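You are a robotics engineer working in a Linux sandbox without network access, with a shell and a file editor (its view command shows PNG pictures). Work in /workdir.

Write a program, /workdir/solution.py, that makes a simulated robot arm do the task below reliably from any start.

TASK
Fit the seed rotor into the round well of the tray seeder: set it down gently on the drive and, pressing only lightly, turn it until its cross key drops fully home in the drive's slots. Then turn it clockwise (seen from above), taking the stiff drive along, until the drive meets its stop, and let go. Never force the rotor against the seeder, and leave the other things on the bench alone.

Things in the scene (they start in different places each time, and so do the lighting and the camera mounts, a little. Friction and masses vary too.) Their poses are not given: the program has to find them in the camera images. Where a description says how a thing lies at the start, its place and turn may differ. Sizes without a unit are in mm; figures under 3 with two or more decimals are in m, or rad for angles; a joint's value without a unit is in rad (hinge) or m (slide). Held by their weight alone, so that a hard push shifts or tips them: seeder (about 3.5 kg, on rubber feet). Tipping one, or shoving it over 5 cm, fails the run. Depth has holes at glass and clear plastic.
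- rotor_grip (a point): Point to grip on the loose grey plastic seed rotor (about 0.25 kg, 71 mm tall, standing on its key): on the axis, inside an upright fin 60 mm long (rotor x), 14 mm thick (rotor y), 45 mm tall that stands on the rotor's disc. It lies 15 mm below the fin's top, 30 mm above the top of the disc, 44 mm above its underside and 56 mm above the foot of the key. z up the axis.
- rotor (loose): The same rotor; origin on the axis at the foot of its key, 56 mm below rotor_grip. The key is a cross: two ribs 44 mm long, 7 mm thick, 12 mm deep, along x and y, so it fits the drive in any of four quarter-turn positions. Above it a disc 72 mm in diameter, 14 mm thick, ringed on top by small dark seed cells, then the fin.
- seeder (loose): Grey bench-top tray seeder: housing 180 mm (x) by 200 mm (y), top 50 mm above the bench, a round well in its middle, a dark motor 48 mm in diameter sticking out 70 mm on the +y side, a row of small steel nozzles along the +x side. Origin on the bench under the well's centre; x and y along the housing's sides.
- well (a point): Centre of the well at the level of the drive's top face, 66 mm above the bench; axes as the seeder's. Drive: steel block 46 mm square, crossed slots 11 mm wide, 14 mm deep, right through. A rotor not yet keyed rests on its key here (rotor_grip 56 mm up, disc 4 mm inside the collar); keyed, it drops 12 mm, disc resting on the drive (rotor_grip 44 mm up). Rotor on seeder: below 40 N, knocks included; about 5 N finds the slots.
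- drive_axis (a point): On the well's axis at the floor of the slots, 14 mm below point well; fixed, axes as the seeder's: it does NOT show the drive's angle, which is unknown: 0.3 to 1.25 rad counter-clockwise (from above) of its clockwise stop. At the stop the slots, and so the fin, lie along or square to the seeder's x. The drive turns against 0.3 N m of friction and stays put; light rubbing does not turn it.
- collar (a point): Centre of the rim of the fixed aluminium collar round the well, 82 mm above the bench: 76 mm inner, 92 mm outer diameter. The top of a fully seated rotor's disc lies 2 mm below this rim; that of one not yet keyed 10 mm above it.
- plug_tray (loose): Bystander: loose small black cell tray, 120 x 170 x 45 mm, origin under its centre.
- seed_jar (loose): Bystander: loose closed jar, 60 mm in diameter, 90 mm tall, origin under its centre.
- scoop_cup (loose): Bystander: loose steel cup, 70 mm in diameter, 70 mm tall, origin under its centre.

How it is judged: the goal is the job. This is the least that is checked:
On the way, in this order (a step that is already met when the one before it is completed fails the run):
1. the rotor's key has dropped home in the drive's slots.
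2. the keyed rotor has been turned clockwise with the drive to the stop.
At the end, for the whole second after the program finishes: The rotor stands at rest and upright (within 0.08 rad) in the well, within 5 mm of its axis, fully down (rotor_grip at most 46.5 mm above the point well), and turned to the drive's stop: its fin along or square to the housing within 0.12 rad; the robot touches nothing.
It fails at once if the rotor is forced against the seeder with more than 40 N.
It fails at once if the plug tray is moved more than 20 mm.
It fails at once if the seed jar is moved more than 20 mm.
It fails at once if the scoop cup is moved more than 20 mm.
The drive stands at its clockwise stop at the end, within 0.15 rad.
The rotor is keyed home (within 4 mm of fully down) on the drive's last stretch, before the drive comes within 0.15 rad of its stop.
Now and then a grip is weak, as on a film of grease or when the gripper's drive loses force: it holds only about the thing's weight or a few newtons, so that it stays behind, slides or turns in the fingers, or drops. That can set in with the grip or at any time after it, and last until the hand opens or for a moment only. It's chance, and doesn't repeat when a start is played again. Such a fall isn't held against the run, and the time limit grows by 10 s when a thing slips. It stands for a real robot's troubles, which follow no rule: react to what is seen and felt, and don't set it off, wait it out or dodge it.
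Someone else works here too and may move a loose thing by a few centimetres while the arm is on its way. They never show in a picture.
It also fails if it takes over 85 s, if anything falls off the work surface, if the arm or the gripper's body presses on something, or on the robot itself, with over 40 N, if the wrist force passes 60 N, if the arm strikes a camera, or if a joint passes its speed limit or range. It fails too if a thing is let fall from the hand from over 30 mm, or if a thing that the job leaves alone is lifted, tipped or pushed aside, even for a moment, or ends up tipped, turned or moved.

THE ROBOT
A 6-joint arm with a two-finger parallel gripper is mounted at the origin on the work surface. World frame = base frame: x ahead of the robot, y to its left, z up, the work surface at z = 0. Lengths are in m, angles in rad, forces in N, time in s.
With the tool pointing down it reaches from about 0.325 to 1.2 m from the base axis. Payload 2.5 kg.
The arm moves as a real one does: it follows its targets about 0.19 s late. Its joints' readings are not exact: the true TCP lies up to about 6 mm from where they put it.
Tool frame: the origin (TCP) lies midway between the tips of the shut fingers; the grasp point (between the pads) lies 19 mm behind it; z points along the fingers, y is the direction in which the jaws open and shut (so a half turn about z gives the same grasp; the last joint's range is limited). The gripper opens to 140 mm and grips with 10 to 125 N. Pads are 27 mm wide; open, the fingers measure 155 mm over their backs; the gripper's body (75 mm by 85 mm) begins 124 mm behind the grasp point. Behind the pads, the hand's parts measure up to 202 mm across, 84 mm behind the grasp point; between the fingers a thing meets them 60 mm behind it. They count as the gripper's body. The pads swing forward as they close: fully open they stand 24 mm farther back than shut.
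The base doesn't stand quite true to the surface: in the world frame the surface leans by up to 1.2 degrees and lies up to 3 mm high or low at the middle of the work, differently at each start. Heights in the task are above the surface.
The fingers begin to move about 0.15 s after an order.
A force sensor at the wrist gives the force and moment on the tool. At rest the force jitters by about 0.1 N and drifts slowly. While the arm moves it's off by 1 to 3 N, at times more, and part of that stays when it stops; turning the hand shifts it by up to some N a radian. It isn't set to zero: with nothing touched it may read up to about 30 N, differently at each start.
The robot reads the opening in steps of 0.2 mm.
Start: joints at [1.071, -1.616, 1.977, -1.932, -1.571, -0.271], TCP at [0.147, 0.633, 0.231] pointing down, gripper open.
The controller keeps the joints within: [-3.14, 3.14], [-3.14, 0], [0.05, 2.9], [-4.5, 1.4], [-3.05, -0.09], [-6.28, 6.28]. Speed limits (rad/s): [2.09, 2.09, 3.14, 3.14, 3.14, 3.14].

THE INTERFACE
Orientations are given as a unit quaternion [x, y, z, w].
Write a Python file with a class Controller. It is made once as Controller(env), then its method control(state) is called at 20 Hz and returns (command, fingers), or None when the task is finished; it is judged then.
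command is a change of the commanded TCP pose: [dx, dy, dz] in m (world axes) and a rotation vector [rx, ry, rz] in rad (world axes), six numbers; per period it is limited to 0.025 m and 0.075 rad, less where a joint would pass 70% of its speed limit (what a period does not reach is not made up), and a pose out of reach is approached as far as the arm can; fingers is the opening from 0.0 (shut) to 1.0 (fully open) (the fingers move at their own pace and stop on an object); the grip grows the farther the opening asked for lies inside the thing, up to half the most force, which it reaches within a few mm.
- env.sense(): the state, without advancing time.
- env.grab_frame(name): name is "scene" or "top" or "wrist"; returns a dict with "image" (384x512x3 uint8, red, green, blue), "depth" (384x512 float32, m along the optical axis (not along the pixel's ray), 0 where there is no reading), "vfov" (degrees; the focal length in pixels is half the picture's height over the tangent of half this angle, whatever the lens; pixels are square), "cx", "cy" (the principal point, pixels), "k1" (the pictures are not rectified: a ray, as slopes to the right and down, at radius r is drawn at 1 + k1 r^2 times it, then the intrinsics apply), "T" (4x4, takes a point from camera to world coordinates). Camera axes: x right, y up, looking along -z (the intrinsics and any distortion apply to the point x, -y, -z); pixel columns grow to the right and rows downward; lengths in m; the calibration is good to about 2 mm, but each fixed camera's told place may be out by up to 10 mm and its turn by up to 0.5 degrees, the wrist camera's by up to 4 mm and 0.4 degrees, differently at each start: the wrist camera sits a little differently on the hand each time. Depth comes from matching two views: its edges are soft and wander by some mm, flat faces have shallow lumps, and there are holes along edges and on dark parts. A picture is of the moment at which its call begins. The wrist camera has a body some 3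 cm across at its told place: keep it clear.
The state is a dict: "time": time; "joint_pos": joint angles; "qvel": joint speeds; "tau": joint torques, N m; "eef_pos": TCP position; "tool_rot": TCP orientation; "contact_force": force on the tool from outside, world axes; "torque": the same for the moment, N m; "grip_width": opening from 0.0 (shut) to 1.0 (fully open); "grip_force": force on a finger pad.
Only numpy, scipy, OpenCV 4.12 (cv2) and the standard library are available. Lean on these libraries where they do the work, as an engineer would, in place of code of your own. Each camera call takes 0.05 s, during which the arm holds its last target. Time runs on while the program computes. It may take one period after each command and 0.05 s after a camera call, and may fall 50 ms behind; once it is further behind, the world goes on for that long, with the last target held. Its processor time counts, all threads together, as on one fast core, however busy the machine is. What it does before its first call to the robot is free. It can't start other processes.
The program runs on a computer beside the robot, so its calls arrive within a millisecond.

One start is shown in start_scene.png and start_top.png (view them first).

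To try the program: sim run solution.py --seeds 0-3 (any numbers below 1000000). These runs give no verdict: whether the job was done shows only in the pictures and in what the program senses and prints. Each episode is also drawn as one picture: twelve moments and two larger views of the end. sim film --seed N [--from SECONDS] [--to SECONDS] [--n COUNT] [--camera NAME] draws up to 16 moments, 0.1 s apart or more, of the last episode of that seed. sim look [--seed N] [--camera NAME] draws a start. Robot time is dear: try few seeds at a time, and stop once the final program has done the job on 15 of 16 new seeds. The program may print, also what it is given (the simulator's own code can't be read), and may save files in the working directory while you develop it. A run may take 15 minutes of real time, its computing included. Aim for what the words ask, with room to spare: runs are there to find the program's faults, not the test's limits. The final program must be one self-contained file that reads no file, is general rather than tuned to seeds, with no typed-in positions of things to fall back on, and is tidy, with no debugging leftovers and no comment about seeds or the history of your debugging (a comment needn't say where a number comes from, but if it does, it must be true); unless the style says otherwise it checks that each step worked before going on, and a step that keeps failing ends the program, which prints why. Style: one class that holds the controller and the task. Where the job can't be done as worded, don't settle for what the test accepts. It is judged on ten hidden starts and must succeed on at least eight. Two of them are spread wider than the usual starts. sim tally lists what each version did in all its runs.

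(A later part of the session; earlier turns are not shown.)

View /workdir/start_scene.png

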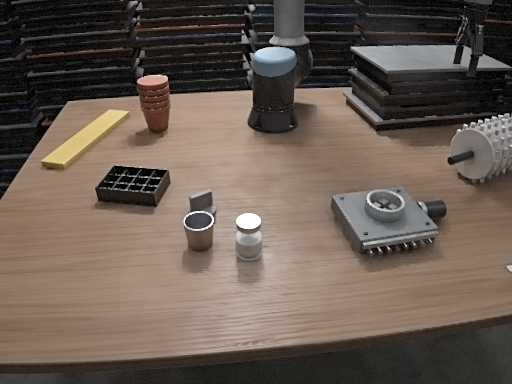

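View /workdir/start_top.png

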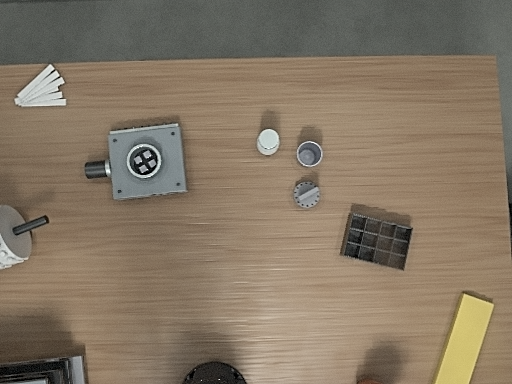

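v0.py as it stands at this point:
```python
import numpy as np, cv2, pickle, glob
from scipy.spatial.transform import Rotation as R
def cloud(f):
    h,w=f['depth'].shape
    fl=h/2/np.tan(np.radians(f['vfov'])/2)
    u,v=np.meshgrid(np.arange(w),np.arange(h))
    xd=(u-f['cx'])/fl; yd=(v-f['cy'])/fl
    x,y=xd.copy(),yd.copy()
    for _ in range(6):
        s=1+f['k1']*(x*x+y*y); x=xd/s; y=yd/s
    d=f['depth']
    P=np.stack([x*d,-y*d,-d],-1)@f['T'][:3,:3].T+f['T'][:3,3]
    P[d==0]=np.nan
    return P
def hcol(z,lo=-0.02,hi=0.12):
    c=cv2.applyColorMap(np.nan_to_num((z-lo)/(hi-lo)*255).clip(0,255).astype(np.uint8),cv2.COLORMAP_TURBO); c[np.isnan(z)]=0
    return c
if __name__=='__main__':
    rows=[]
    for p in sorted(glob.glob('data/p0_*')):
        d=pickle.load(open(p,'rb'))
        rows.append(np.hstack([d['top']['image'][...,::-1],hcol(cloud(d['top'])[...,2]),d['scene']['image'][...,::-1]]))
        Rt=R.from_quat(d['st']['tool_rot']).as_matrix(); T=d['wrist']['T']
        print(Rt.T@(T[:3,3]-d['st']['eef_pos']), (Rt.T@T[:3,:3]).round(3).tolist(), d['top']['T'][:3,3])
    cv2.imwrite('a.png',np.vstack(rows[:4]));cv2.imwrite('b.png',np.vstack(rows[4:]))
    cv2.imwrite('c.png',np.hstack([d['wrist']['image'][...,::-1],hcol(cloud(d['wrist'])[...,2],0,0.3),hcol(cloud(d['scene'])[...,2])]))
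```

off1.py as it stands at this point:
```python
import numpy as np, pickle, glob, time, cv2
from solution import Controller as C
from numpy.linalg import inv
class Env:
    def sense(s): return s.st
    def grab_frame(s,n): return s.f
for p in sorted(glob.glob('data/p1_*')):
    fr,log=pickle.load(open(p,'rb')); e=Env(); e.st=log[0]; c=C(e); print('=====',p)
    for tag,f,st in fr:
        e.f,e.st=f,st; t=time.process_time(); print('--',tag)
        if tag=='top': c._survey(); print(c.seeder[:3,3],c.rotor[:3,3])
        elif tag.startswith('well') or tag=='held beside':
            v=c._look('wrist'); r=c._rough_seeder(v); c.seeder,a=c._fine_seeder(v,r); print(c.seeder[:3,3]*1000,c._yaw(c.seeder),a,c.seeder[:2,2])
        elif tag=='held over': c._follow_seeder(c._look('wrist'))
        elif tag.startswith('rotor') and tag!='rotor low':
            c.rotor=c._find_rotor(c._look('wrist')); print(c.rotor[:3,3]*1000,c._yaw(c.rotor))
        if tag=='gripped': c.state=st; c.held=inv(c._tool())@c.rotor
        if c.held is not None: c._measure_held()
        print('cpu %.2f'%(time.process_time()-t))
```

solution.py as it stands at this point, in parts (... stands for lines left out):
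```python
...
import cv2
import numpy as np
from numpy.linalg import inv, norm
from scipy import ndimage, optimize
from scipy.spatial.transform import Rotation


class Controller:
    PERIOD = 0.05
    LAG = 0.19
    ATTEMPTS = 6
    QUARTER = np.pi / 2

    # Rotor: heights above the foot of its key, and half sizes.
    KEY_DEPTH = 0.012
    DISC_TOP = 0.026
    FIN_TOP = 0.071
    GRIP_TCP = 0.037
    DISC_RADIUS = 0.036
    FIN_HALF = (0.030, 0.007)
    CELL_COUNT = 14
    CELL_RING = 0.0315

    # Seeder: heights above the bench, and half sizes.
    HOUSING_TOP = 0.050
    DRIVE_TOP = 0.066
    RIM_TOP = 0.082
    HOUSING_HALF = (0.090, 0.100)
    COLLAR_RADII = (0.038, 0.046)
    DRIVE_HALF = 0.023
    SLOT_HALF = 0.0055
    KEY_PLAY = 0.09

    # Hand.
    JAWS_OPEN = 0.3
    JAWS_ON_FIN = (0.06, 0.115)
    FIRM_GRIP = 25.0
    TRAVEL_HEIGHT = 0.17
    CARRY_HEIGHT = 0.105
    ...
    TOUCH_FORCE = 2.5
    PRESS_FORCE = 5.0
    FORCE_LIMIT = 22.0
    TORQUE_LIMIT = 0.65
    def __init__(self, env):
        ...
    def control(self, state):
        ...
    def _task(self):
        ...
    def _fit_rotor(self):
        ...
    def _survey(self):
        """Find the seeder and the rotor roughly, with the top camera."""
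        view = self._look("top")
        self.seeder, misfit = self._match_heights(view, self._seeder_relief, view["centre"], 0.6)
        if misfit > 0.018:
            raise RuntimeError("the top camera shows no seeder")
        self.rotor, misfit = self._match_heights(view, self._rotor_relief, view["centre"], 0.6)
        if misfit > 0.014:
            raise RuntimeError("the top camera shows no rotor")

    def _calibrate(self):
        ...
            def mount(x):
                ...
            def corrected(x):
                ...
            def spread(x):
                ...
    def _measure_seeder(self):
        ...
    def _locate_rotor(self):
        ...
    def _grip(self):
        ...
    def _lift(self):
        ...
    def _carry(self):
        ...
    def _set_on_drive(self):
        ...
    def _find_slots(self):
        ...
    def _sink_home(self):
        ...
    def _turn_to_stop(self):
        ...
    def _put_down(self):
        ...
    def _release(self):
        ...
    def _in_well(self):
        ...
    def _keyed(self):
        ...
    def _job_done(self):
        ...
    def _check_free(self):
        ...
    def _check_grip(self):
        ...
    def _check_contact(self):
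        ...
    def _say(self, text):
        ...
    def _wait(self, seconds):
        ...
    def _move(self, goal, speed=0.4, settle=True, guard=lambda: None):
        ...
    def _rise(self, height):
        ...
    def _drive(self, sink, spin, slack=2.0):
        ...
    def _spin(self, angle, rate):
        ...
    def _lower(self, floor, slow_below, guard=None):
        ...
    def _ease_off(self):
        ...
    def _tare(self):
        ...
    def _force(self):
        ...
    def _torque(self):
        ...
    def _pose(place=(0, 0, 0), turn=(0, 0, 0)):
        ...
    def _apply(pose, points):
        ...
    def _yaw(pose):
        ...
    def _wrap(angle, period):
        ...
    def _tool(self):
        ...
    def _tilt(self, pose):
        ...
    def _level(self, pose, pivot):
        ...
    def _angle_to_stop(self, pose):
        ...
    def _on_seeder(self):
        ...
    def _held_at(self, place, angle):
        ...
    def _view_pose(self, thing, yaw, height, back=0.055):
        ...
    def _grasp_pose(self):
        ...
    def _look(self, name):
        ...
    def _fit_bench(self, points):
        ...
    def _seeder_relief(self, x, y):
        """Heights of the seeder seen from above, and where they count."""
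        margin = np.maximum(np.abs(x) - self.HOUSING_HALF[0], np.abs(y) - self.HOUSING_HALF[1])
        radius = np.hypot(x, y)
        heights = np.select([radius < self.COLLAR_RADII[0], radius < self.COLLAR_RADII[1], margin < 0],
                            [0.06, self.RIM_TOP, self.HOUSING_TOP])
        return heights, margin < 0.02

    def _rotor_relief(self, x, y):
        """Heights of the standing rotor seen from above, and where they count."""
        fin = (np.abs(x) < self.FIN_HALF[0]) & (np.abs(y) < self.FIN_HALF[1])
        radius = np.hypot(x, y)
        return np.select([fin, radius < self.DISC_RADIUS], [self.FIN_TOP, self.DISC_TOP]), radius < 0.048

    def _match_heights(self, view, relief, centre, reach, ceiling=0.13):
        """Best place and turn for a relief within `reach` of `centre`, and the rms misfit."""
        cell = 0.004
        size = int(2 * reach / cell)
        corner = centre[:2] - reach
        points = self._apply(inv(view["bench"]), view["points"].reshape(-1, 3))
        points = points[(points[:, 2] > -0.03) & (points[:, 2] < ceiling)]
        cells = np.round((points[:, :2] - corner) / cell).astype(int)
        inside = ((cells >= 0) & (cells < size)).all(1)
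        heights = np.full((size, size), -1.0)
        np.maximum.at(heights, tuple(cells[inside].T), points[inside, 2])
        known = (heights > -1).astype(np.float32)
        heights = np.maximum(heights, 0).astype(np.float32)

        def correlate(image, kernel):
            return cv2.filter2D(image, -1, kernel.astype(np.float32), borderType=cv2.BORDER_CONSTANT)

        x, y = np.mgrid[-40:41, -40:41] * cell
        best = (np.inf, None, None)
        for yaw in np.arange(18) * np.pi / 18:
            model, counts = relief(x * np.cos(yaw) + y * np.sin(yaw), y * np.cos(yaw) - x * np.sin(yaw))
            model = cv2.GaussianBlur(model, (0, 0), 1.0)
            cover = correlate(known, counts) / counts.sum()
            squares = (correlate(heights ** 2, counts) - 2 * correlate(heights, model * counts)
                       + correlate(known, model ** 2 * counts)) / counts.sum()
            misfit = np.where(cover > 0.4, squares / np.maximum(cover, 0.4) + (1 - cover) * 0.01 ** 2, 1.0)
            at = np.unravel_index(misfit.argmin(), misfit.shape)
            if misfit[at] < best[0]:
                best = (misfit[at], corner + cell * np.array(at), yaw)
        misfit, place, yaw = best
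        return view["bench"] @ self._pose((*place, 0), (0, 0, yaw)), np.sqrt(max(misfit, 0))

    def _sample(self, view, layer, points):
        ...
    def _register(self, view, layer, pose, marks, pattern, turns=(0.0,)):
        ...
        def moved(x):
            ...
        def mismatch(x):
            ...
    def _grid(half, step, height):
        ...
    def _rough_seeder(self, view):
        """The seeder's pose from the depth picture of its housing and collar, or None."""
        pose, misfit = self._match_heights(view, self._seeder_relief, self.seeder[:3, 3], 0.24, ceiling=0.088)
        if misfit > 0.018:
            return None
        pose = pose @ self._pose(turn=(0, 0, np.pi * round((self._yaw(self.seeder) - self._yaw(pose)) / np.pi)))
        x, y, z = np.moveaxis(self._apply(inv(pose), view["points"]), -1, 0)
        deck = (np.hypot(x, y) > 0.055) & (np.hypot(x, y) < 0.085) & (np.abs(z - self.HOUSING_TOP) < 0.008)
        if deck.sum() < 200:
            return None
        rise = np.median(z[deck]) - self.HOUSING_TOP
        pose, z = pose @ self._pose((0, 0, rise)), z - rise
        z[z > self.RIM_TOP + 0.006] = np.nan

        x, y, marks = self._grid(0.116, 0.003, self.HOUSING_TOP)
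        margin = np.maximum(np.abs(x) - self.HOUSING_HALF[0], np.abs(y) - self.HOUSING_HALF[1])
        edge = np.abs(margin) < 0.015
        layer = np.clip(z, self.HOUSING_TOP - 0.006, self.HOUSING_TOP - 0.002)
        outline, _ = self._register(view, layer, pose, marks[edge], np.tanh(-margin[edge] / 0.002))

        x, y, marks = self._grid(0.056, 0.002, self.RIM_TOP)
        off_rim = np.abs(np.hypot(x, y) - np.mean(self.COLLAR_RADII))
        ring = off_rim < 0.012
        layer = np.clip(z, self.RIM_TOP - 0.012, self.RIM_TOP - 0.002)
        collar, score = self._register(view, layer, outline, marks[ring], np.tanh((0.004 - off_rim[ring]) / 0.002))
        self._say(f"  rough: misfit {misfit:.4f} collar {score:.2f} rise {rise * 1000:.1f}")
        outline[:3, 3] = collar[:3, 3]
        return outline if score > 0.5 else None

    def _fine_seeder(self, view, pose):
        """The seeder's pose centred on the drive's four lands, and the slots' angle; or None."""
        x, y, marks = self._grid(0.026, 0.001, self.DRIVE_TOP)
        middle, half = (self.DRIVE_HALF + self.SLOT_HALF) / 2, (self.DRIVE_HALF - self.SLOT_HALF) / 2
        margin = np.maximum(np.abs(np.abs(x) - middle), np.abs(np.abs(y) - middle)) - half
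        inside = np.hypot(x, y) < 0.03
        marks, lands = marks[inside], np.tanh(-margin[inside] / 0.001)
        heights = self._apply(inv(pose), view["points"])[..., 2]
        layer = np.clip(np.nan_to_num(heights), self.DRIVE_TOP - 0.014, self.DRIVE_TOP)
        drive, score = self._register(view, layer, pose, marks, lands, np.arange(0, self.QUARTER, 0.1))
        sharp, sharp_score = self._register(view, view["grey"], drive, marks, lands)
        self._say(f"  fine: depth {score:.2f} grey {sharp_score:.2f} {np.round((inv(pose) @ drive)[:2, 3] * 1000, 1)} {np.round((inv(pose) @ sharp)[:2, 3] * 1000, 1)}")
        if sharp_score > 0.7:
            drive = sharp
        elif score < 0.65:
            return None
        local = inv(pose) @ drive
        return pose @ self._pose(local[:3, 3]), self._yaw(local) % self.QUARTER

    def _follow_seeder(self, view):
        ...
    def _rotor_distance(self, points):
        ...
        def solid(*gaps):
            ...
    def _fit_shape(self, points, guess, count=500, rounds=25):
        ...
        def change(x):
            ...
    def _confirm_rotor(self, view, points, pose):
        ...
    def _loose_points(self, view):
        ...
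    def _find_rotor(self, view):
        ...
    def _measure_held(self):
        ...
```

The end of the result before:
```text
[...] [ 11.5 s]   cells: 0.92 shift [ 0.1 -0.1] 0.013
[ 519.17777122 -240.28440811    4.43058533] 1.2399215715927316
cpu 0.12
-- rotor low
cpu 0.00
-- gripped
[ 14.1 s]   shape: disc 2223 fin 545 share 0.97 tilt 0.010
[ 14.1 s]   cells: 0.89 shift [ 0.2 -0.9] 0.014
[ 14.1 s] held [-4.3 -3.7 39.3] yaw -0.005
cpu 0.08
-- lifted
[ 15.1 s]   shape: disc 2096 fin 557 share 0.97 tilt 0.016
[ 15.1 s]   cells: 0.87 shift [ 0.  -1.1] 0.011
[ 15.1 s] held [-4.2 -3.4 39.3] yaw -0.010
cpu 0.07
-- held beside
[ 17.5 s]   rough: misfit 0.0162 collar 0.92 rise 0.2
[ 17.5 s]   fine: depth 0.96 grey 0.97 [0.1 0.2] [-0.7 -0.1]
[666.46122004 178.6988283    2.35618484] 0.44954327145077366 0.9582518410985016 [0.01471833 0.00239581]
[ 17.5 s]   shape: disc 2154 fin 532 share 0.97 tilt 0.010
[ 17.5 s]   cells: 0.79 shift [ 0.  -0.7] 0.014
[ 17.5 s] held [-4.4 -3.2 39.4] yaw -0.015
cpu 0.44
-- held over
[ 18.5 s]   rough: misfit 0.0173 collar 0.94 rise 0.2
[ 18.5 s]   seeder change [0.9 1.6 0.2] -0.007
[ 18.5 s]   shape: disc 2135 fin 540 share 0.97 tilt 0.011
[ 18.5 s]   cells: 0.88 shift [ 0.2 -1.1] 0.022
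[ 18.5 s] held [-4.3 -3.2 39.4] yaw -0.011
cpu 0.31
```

```bash
cd /workdir; cat > off2.py <<'E'
import numpy as np, pickle, glob, time, cv2
from solution import Controller as C
from numpy.linalg import inv
from v0 import hcol
class Env:
    def sense(s): return s.st
    def grab_frame(s,n): return s.f
rows=[]
for p in sorted(glob.glob('data/p1_*')):
    fr,log=pickle.load(open(p,'rb')); e=Env(); e.st=log[0]; c=C(e); ims=[]; c._say=lambda t:None
    for tag,f,st in fr:
        e.f,e.st=f,st
        if tag=='top': c._survey()
        elif tag in('well','held beside'):
            v=c._look('wrist'); print(c._yaw(c._match_heights(v,c._seeder_relief,c.seeder[:3,3],0.24,0.088)[0])); r=c._rough_seeder(v); print(c._yaw(r))
            x,y,m=c._grid(0.18,0.0008,0.05); n=int(len(x)**.5)
            z=c._sample(v,c._apply(inv(r),v['points'])[...,2],c._apply(r,m)).reshape(n,n)
            g=np.nan_to_num(c._sample(v,v['grey'],c._apply(r,m))).reshape(n,n).astype(np.uint8)
            for a in (hcol(z,0.03,0.06),cv2.cvtColor(g,8)):
                cv2.rectangle(a,(225-112,225-125),(225+112,225+125),(255,0,255)); ims.append(a)
    rows.append(np.hstack(ims))
cv2.imwrite('a.png',np.vstack(rows))
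E
python3 off2.py
```

View /workdir/a.png

```text
2.792496479981834
2.7376831627190117
2.7924999436662645
2.7455239073225384
2.6180484354793316
2.6657952576743127
1.0471450801362783
-2.1742141781774658
0.5236357754027667
0.4504065290711691
0.5236356245342554
0.45337124293203074
```

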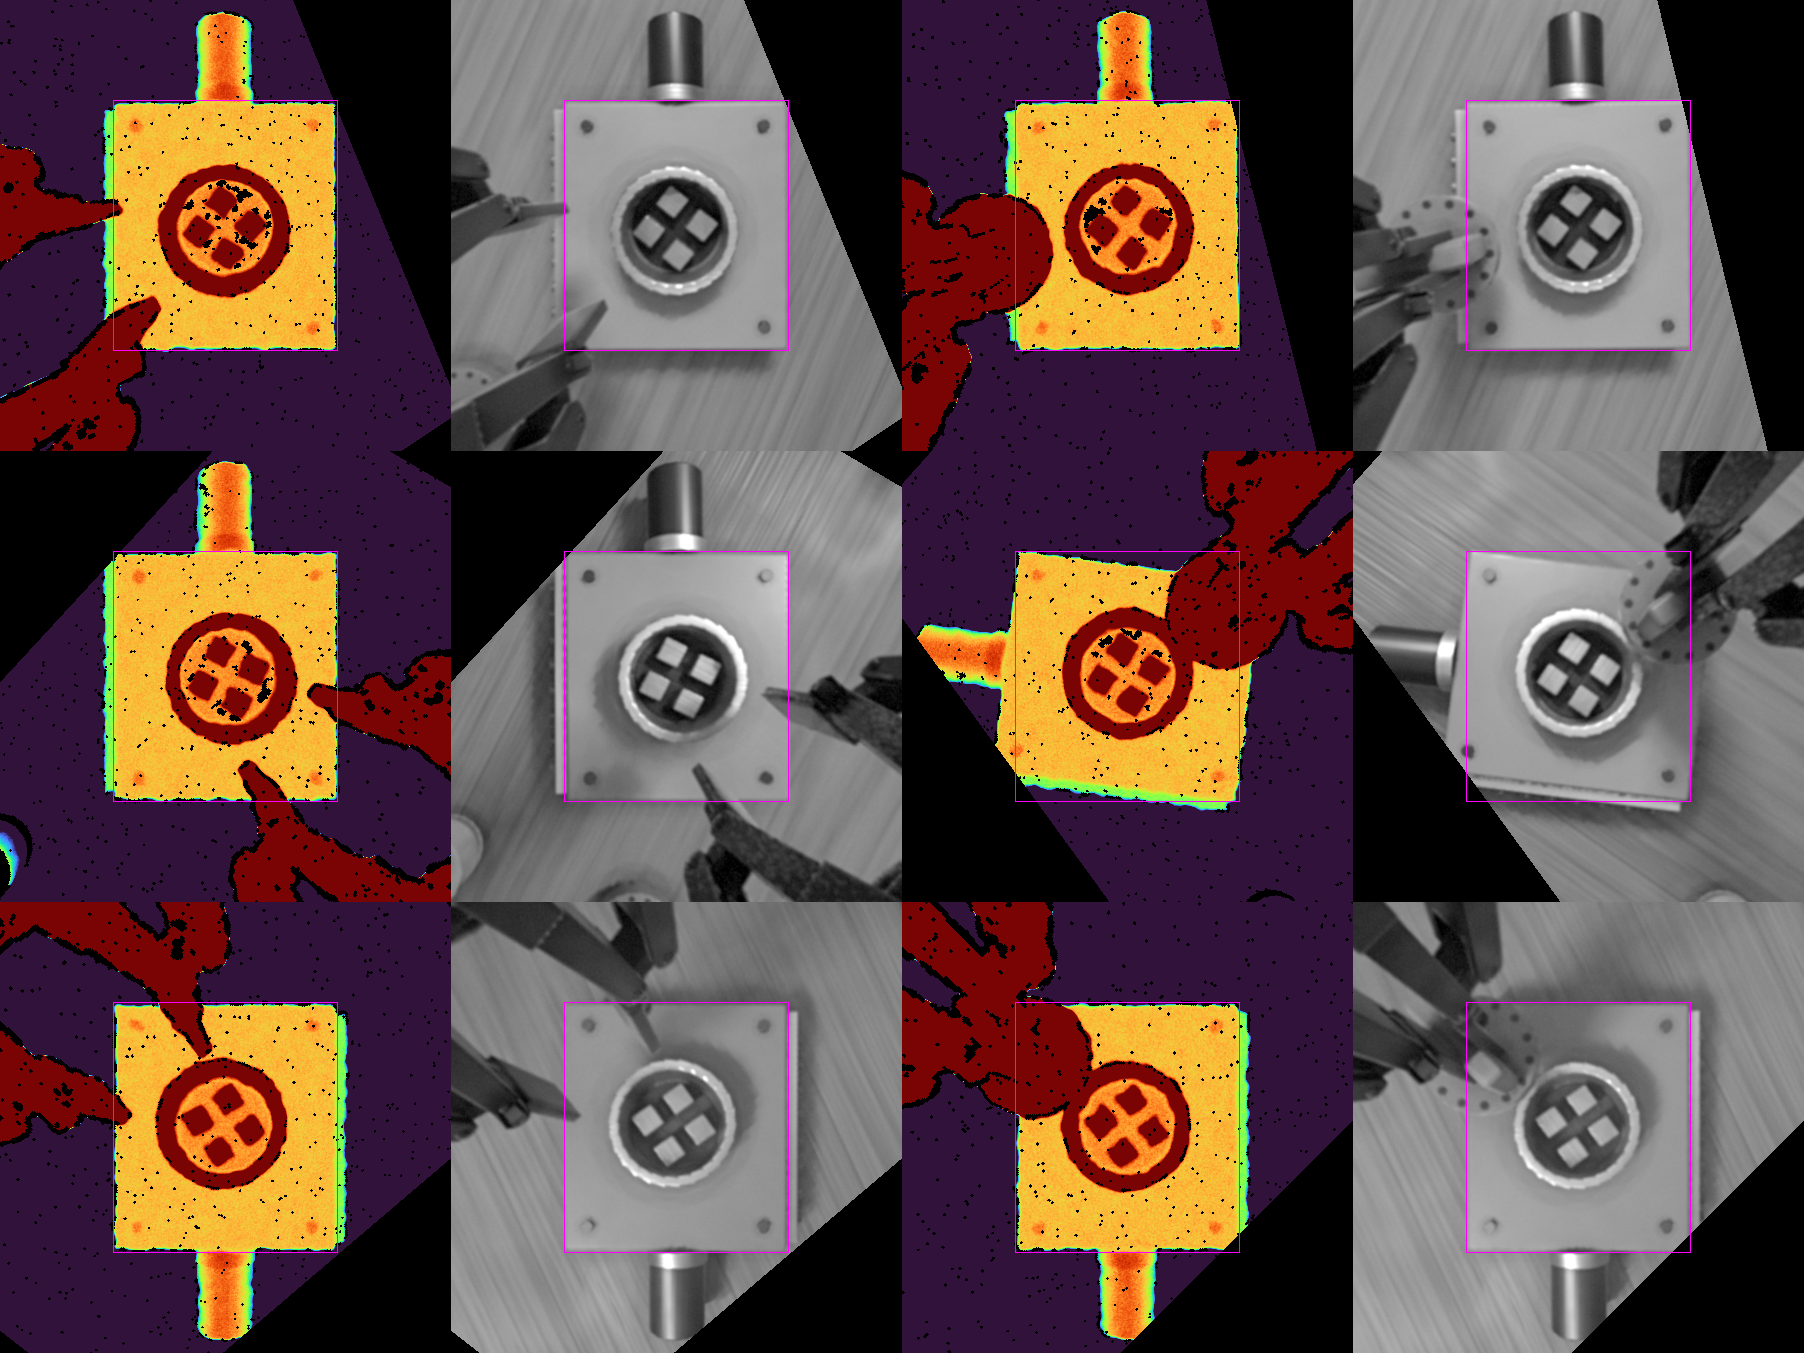

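```bash
cd /workdir; python3 - <<'E'
s=open('solution.py').read()
def rep(a,b):
    global s
    assert s.count(a)==1,(s.count(a),a); s=s.replace(a,b)
rep('''        self.seeder, misfit = self._match_heights(view, self._seeder_relief, view["centre"], 0.6)
        if misfit > 0.018:''','''        yaws = np.arange(30) * np.pi / 15
        self.seeder, misfit = self._match_heights(view, self._seeder_relief, view["centre"], 0.6, yaws)
        self._say(f"survey seeder {misfit:.4f}")
        if misfit > 0.02:''')
rep('''self._rotor_relief, view["centre"], 0.6)
''','''self._rotor_relief, view["centre"], 0.6, yaws[:15])
        self._say(f"survey rotor {misfit:.4f}")
''')
rep('''        heights = np.select([radius < self.COLLAR_RADII[0], radius < self.COLLAR_RADII[1], margin < 0],
                            [0.06, self.RIM_TOP, self.HOUSING_TOP])
        return heights, margin < 0.02
''','''        motor = (np.abs(x) < self.MOTOR_RADIUS) & (y > 0) & (y < self.HOUSING_HALF[1] + self.MOTOR_LENGTH)
        heights = np.select([radius < self.COLLAR_RADII[0], radius < self.COLLAR_RADII[1], (margin < 0) | motor],
                            [0.06, self.RIM_TOP, self.HOUSING_TOP])
        return heights, (margin < 0.02) | motor
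''')
rep('''    COLLAR_RADII =''','''    MOTOR_RADIUS = 0.024
    MOTOR_LENGTH = 0.070
    COLLAR_RADII =''')
rep('centre, reach, ceiling=0.13):','centre, reach, yaws, ceiling=0.13):')
rep('np.mgrid[-40:41, -40:41]','np.mgrid[-44:45, -44:45]')
rep('for yaw in np.arange(18) * np.pi / 18:','for yaw in yaws:')
a=s.index('        pose, misfit = self._match_heights(view, self._seeder_relief, self.seeder'); b=s.index('        x, y, z = np.moveaxis(self._apply(inv(pose)')
s=s[:a]+'''        yaws = self._yaw(self.seeder) + np.linspace(-0.45, 0.45, 7)
        pose, misfit = self._match_heights(view, self._seeder_relief, self.seeder[:3, 3], 0.24, yaws, 0.088)
'''+s[b:]
a=s.index('        x, y, marks = self._grid(0.116'); b=s.index('    def _fine_seeder')
s=s[:a]+'''        x, y, marks = self._grid(0.056, 0.002, self.RIM_TOP)
        off_rim = np.abs(np.hypot(x, y) - np.mean(self.COLLAR_RADII))
        ring = off_rim < 0.012
        layer = np.clip(z, self.RIM_TOP - 0.012, self.RIM_TOP - 0.002)
        collar, collar_score = self._register(view, layer, pose, marks[ring],
                                              np.tanh((0.004 - off_rim[ring]) / 0.002))
        pose[:3, 3] = collar[:3, 3]

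        x, y, marks = self._grid(0.116, 0.003, self.HOUSING_TOP)
        margin = np.maximum(np.abs(x) - self.HOUSING_HALF[0], np.abs(y) - self.HOUSING_HALF[1])
        edge = np.abs(margin) < 0.015
        layer = np.clip(z, self.HOUSING_TOP - 0.006, self.HOUSING_TOP - 0.002)
        outline, outline_score = self._register(view, layer, pose, marks[edge], np.tanh(-margin[edge] / 0.002),
                                                np.linspace(-0.2, 0.2, 9))
        self._say(f"  rough: misfit {misfit:.4f} collar {collar_score:.2f} outline {outline_score:.2f} rise {rise * 1000:.1f}")
        outline[:3, 3] = collar[:3, 3]
        return outline if min(collar_score, outline_score) > 0.6 else None

'''+s[b:]
open('solution.py','w').write(s)
E
python3 off1.py | grep -E "survey|rough|^\[[0-9]{3}|change"
cat > mkdev.py <<'E'
import sys
s=open('solution.py').read().replace('class Controller:','class Base:')
s+='''

import pickle, os
class Controller(Base):
    def __init__(self, env):
        self.log=[]; self.frames=[]; self.lines=[]
        me=self
        class E:
            def sense(s): return env.sense()
            def grab_frame(s,n):
                f=env.grab_frame(n); me.frames.append((n,f,me.state,dict(seeder=me.seeder,rotor=me.rotor,held=me.held,mount=me.mount))); return f
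        super().__init__(E())
    def _say(self,t):
        self.lines.append("[%5.1f] %s"%(self.state['time'],t))
        if not t.startswith('  '): super()._say(t)
    def dump(self):
        name='/workdir/data/r_%d.pkl'%int(abs(self.log[0]['contact_force'][2])*1000)
        pickle.dump((self.frames,self.log,self.lines),open(name,'wb')); return name
    def control(self, state):
        g=self.steps; names=[]
        while g is not None and getattr(g,'gi_frame',None): names.append(g.gi_code.co_name); g=g.gi_yieldfrom
        self.names=names
        self.log.append(dict(state,names=names,target=self.target.copy(),fz=self.force_zero,tz=self.torque_zero,held=self.held,seeder=self.seeder))
        try: out=super().control(state)
        except Exception:
            self.dump(); raise
        if out is None:
            print(self.dump())
            pk={}
            for l in self.log:
                if len(l['names'])>2 and l['names'][2] in('_set_on_drive','_find_slots','_sink_home','_turn_to_stop') and '_move' not in l['names'] and '_tare' not in l['names']:
                    p=pk.setdefault(l['names'][2],[0,0,0]); f=l['contact_force']-l['fz']
                    p[:]=np.maximum(p,[f[2],np.hypot(*f[:2]),abs(l['torque'][2]-l['tz'][2])])
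            print('peaks fz/fxy/tz',{k:np.round(v,2).tolist() for k,v in pk.items()})
            return None
        return self.hook(out)
    def hook(self,out):
        return out
'''
if len(sys.argv)>1: s+=open(sys.argv[1]).read()
open('dev.py','w').write(s)
E
python3 mkdev.py; sim run dev.py --seeds 0-1
```

```text
[  0.0 s] survey seeder 0.0104
[  0.0 s] survey rotor 0.0074
[  5.4 s]   rough: misfit 0.0135 collar 0.89 outline 0.88 rise 0.4
[438.20769967  23.52185303   1.98434591] -0.40618537801840304 0.6772685230731714 [-0.00915923 -0.01518116]
[  6.4 s]   rough: misfit 0.0144 collar 0.91 outline 0.88 rise 0.4
[438.44655322  23.3036971    1.9877763 ] -0.40333200132421987 0.675813284691777 [-0.0091829  -0.01486917]
[ 15.7 s]   rough: misfit 0.0135 collar 0.90 outline 0.88 rise 0.4
[438.70755818  23.84694127   2.02812487] -0.4131757535715084 0.6856124918250388 [-0.00884242 -0.01523983]
[ 16.7 s]   rough: misfit 0.0121 collar 0.92 outline 0.87 rise 0.3
[ 16.7 s]   seeder change [-0.5  0.4  0. ] -0.000
[  0.0 s] survey seeder 0.0108
[  0.0 s] survey rotor 0.0057
[  5.4 s]   rough: misfit 0.0148 collar 0.94 outline 0.89 rise 0.5
[613.47583481 129.89627757   8.45963326] -0.4745097228923895 0.4745666270812195 [-0.00052826 -0.01611405]
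[  6.4 s]   rough: misfit 0.0154 collar 0.92 outline 0.89 rise 0.5
[613.7990336  129.69499181   8.49430843] -0.4745677482384023 0.47246753438365163 [-0.00021878 -0.01600177]
[540.63631645 -86.13873587   5.1709479 ] 0.34434678076934955
[540.80726205 -86.44258369   5.37158945] 0.34387135727549106
[540.95523028 -86.75059579   5.37726621] 0.3440854133183492
[ 15.5 s]   rough: misfit 0.0150 collar 0.92 outline 0.89 rise 0.5
[613.63530479 129.61062829   8.40901231] -0.47785339775787405 0.47533481431548497 [-0.00027848 -0.01573059]
[ 16.5 s]   rough: misfit 0.0156 collar 0.96 outline 0.89 rise 0.5
[ 16.5 s]   seeder change [ 1.1 -0.1  0.2] 0.009
[  0.0 s] survey seeder 0.0109
[  0.0 s] survey rotor 0.0080
[  5.4 s]   rough: misfit 0.0144 collar 0.91 outline 0.87 rise 0.2
[666.68390697 178.43653567   2.51129234] 0.4527400919285242 0.9546850040942354 [0.01458981 0.00205737]
[  6.4 s]   rough: misfit 0.0147 collar 0.92 outline 0.87 rise 0.2
[666.72386953 178.42010785   2.32845982] 0.4504539155010959 0.9573226579494194 [0.01466407 0.0022968 ]
[ 17.5 s]   rough: misfit 0.0146 collar 0.93 outline 0.86 rise 0.2
[666.46071362 178.70252798   2.36640781] 0.45066162539766214 0.9570342232950471 [0.01471833 0.00239581]
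[ 18.5 s]   rough: misfit 0.0156 collar 0.94 outline 0.87 rise 0.2
[ 18.5 s]   seeder change [0.3 1.8 0.2] 0.001
seed 0: ran (39.93 s, 1.12 s of it while the program computed)
  peaks (forces smoothed over 0.04 s; joint_speed as a share of its limit): {'wrist_N': 6.0, 'joint_speed': 0.38}
  printed:
    [  0.0 s] survey seeder 0.0108
    [  0.0 s] survey rotor 0.0057
    [  5.5 s] seeder [615.3 127.3   8.5] yaw -0.480 slots 0.477
    [  8.1 s] seeder [613.9 131.1   8.4] yaw -0.479 slots 0.481
    [ 10.7 s] seeder [617.3 132.5   8.5] yaw -0.481 slots 0.480
    [ 10.7 s] mount [ 2.46 -0.23 -5.45  1.85] spread 0.12
    [ 13.1 s] rotor on seeder [  35.3 -224.8   -0.6] angle 0.824 tilt 0.000
    [ 16.9 s] held [-0.1 -0.1 37.2] yaw 3.139
    [ 17.6 s] held [-0.2 -0.2 37.2] yaw 3.141
    [ 20.5 s] held [-0.3 -0.2 37.2] yaw -3.140
    [ 21.6 s] held [-0.3 -0.2 37.2] yaw 3.141
    [ 24.7 s] held [-0.3 -0.1 37.2] yaw 3.139
    [ 24.7 s] set down 0.3 mm above the drive
    [ 27.1 s] slots found at 0.444
    [ 30.6 s] held [-0.2 -0.1 37.2] yaw 3.140
    [ 30.6 s] sunk to 0.3 mm above home
    [ 35.3 s] stop felt at -0.020 torque 0.46 friction 0.29
    [ 38.4 s] rotor on seeder [-0.8 -0.1 54. ] angle -0.017 tilt 0.000
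    [ 38.4 s] done: the rotor is home and the drive is at its stop
    /workdir/data/r_22254.pkl
    peaks fz/fxy/tz {'_set_on_drive': [4.09, 1.01, 0.02], '_find_slots': [4.15, 1.29, 0.04], '_sink_home': [4.36, 1.3, 0.05], '_turn_to_stop': [1.84, 5.35, 0.54]}
seed 1: ran (42.5 s, 1.0 s of it while the program computed)
  peaks (forces smoothed over 0.04 s; joint_speed as a share of its limit): {'wrist_N': 5.28, 'joint_speed': 0.38}
  printed:
    [  0.0 s] survey seeder 0.0109
    [  0.0 s] survey rotor 0.0080
    [  5.3 s] seeder [666.8 178.3   2.3] yaw 0.457 slots 0.951
    [  8.0 s] seeder [669.3 183.6   2.4] yaw 0.457 slots 0.950
    [ 10.6 s] seeder [674.2 180.9   2.5] yaw 0.451 slots 0.956
    [ 10.6 s] mount [ 1.84  3.22 -1.43  2.  ] spread 0.14
    [ 13.3 s] rotor on seeder [-3.162e+02 -3.115e+02  1.000e-01] angle 0.785 tilt 0.000
    [ 17.2 s] held [-0.  -0.2 37.4] yaw 3.140
    [ 17.8 s] held [-0.  -0.1 37.5] yaw 3.139
    [ 22.1 s] held [-0.2  0.1 37.5] yaw 3.130
    [ 23.3 s] held [-0.2 -0.8 37.4] yaw -3.129
    [ 26.6 s] held [-0.1 -1.1 37.5] yaw -3.119
    [ 26.6 s] set down -0.0 mm above the drive
    [ 28.5 s] slots found at 0.869
    [ 32.1 s] held [-0.1 -0.3 37.4] yaw -3.141
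    [ 32.1 s] sunk to 0.1 mm above home
    [ 37.9 s] stop felt at -0.026 torque 0.53 friction 0.34
    [ 41.0 s] rotor on seeder [-0.6 -0.2 54. ] angle -0.018 tilt 0.000
    [ 41.0 s] done: the rotor is home and the drive is at its stop
    /workdir/data/r_5739.pkl
    peaks fz/fxy/tz {'_set_on_drive': [4.09, 0.89, 0.02], '_find_slots': [3.39, 0.86, 0.04], '_sink_home': [3.71, 1.56, 0.05], '_turn_to_stop': [1.34, 4.69, 0.65]}
seed 0 drawn, picture: /workdir/pics/film_13_0.png
seed 1 drawn, picture: /workdir/pics/film_13_1.png
2 run
```

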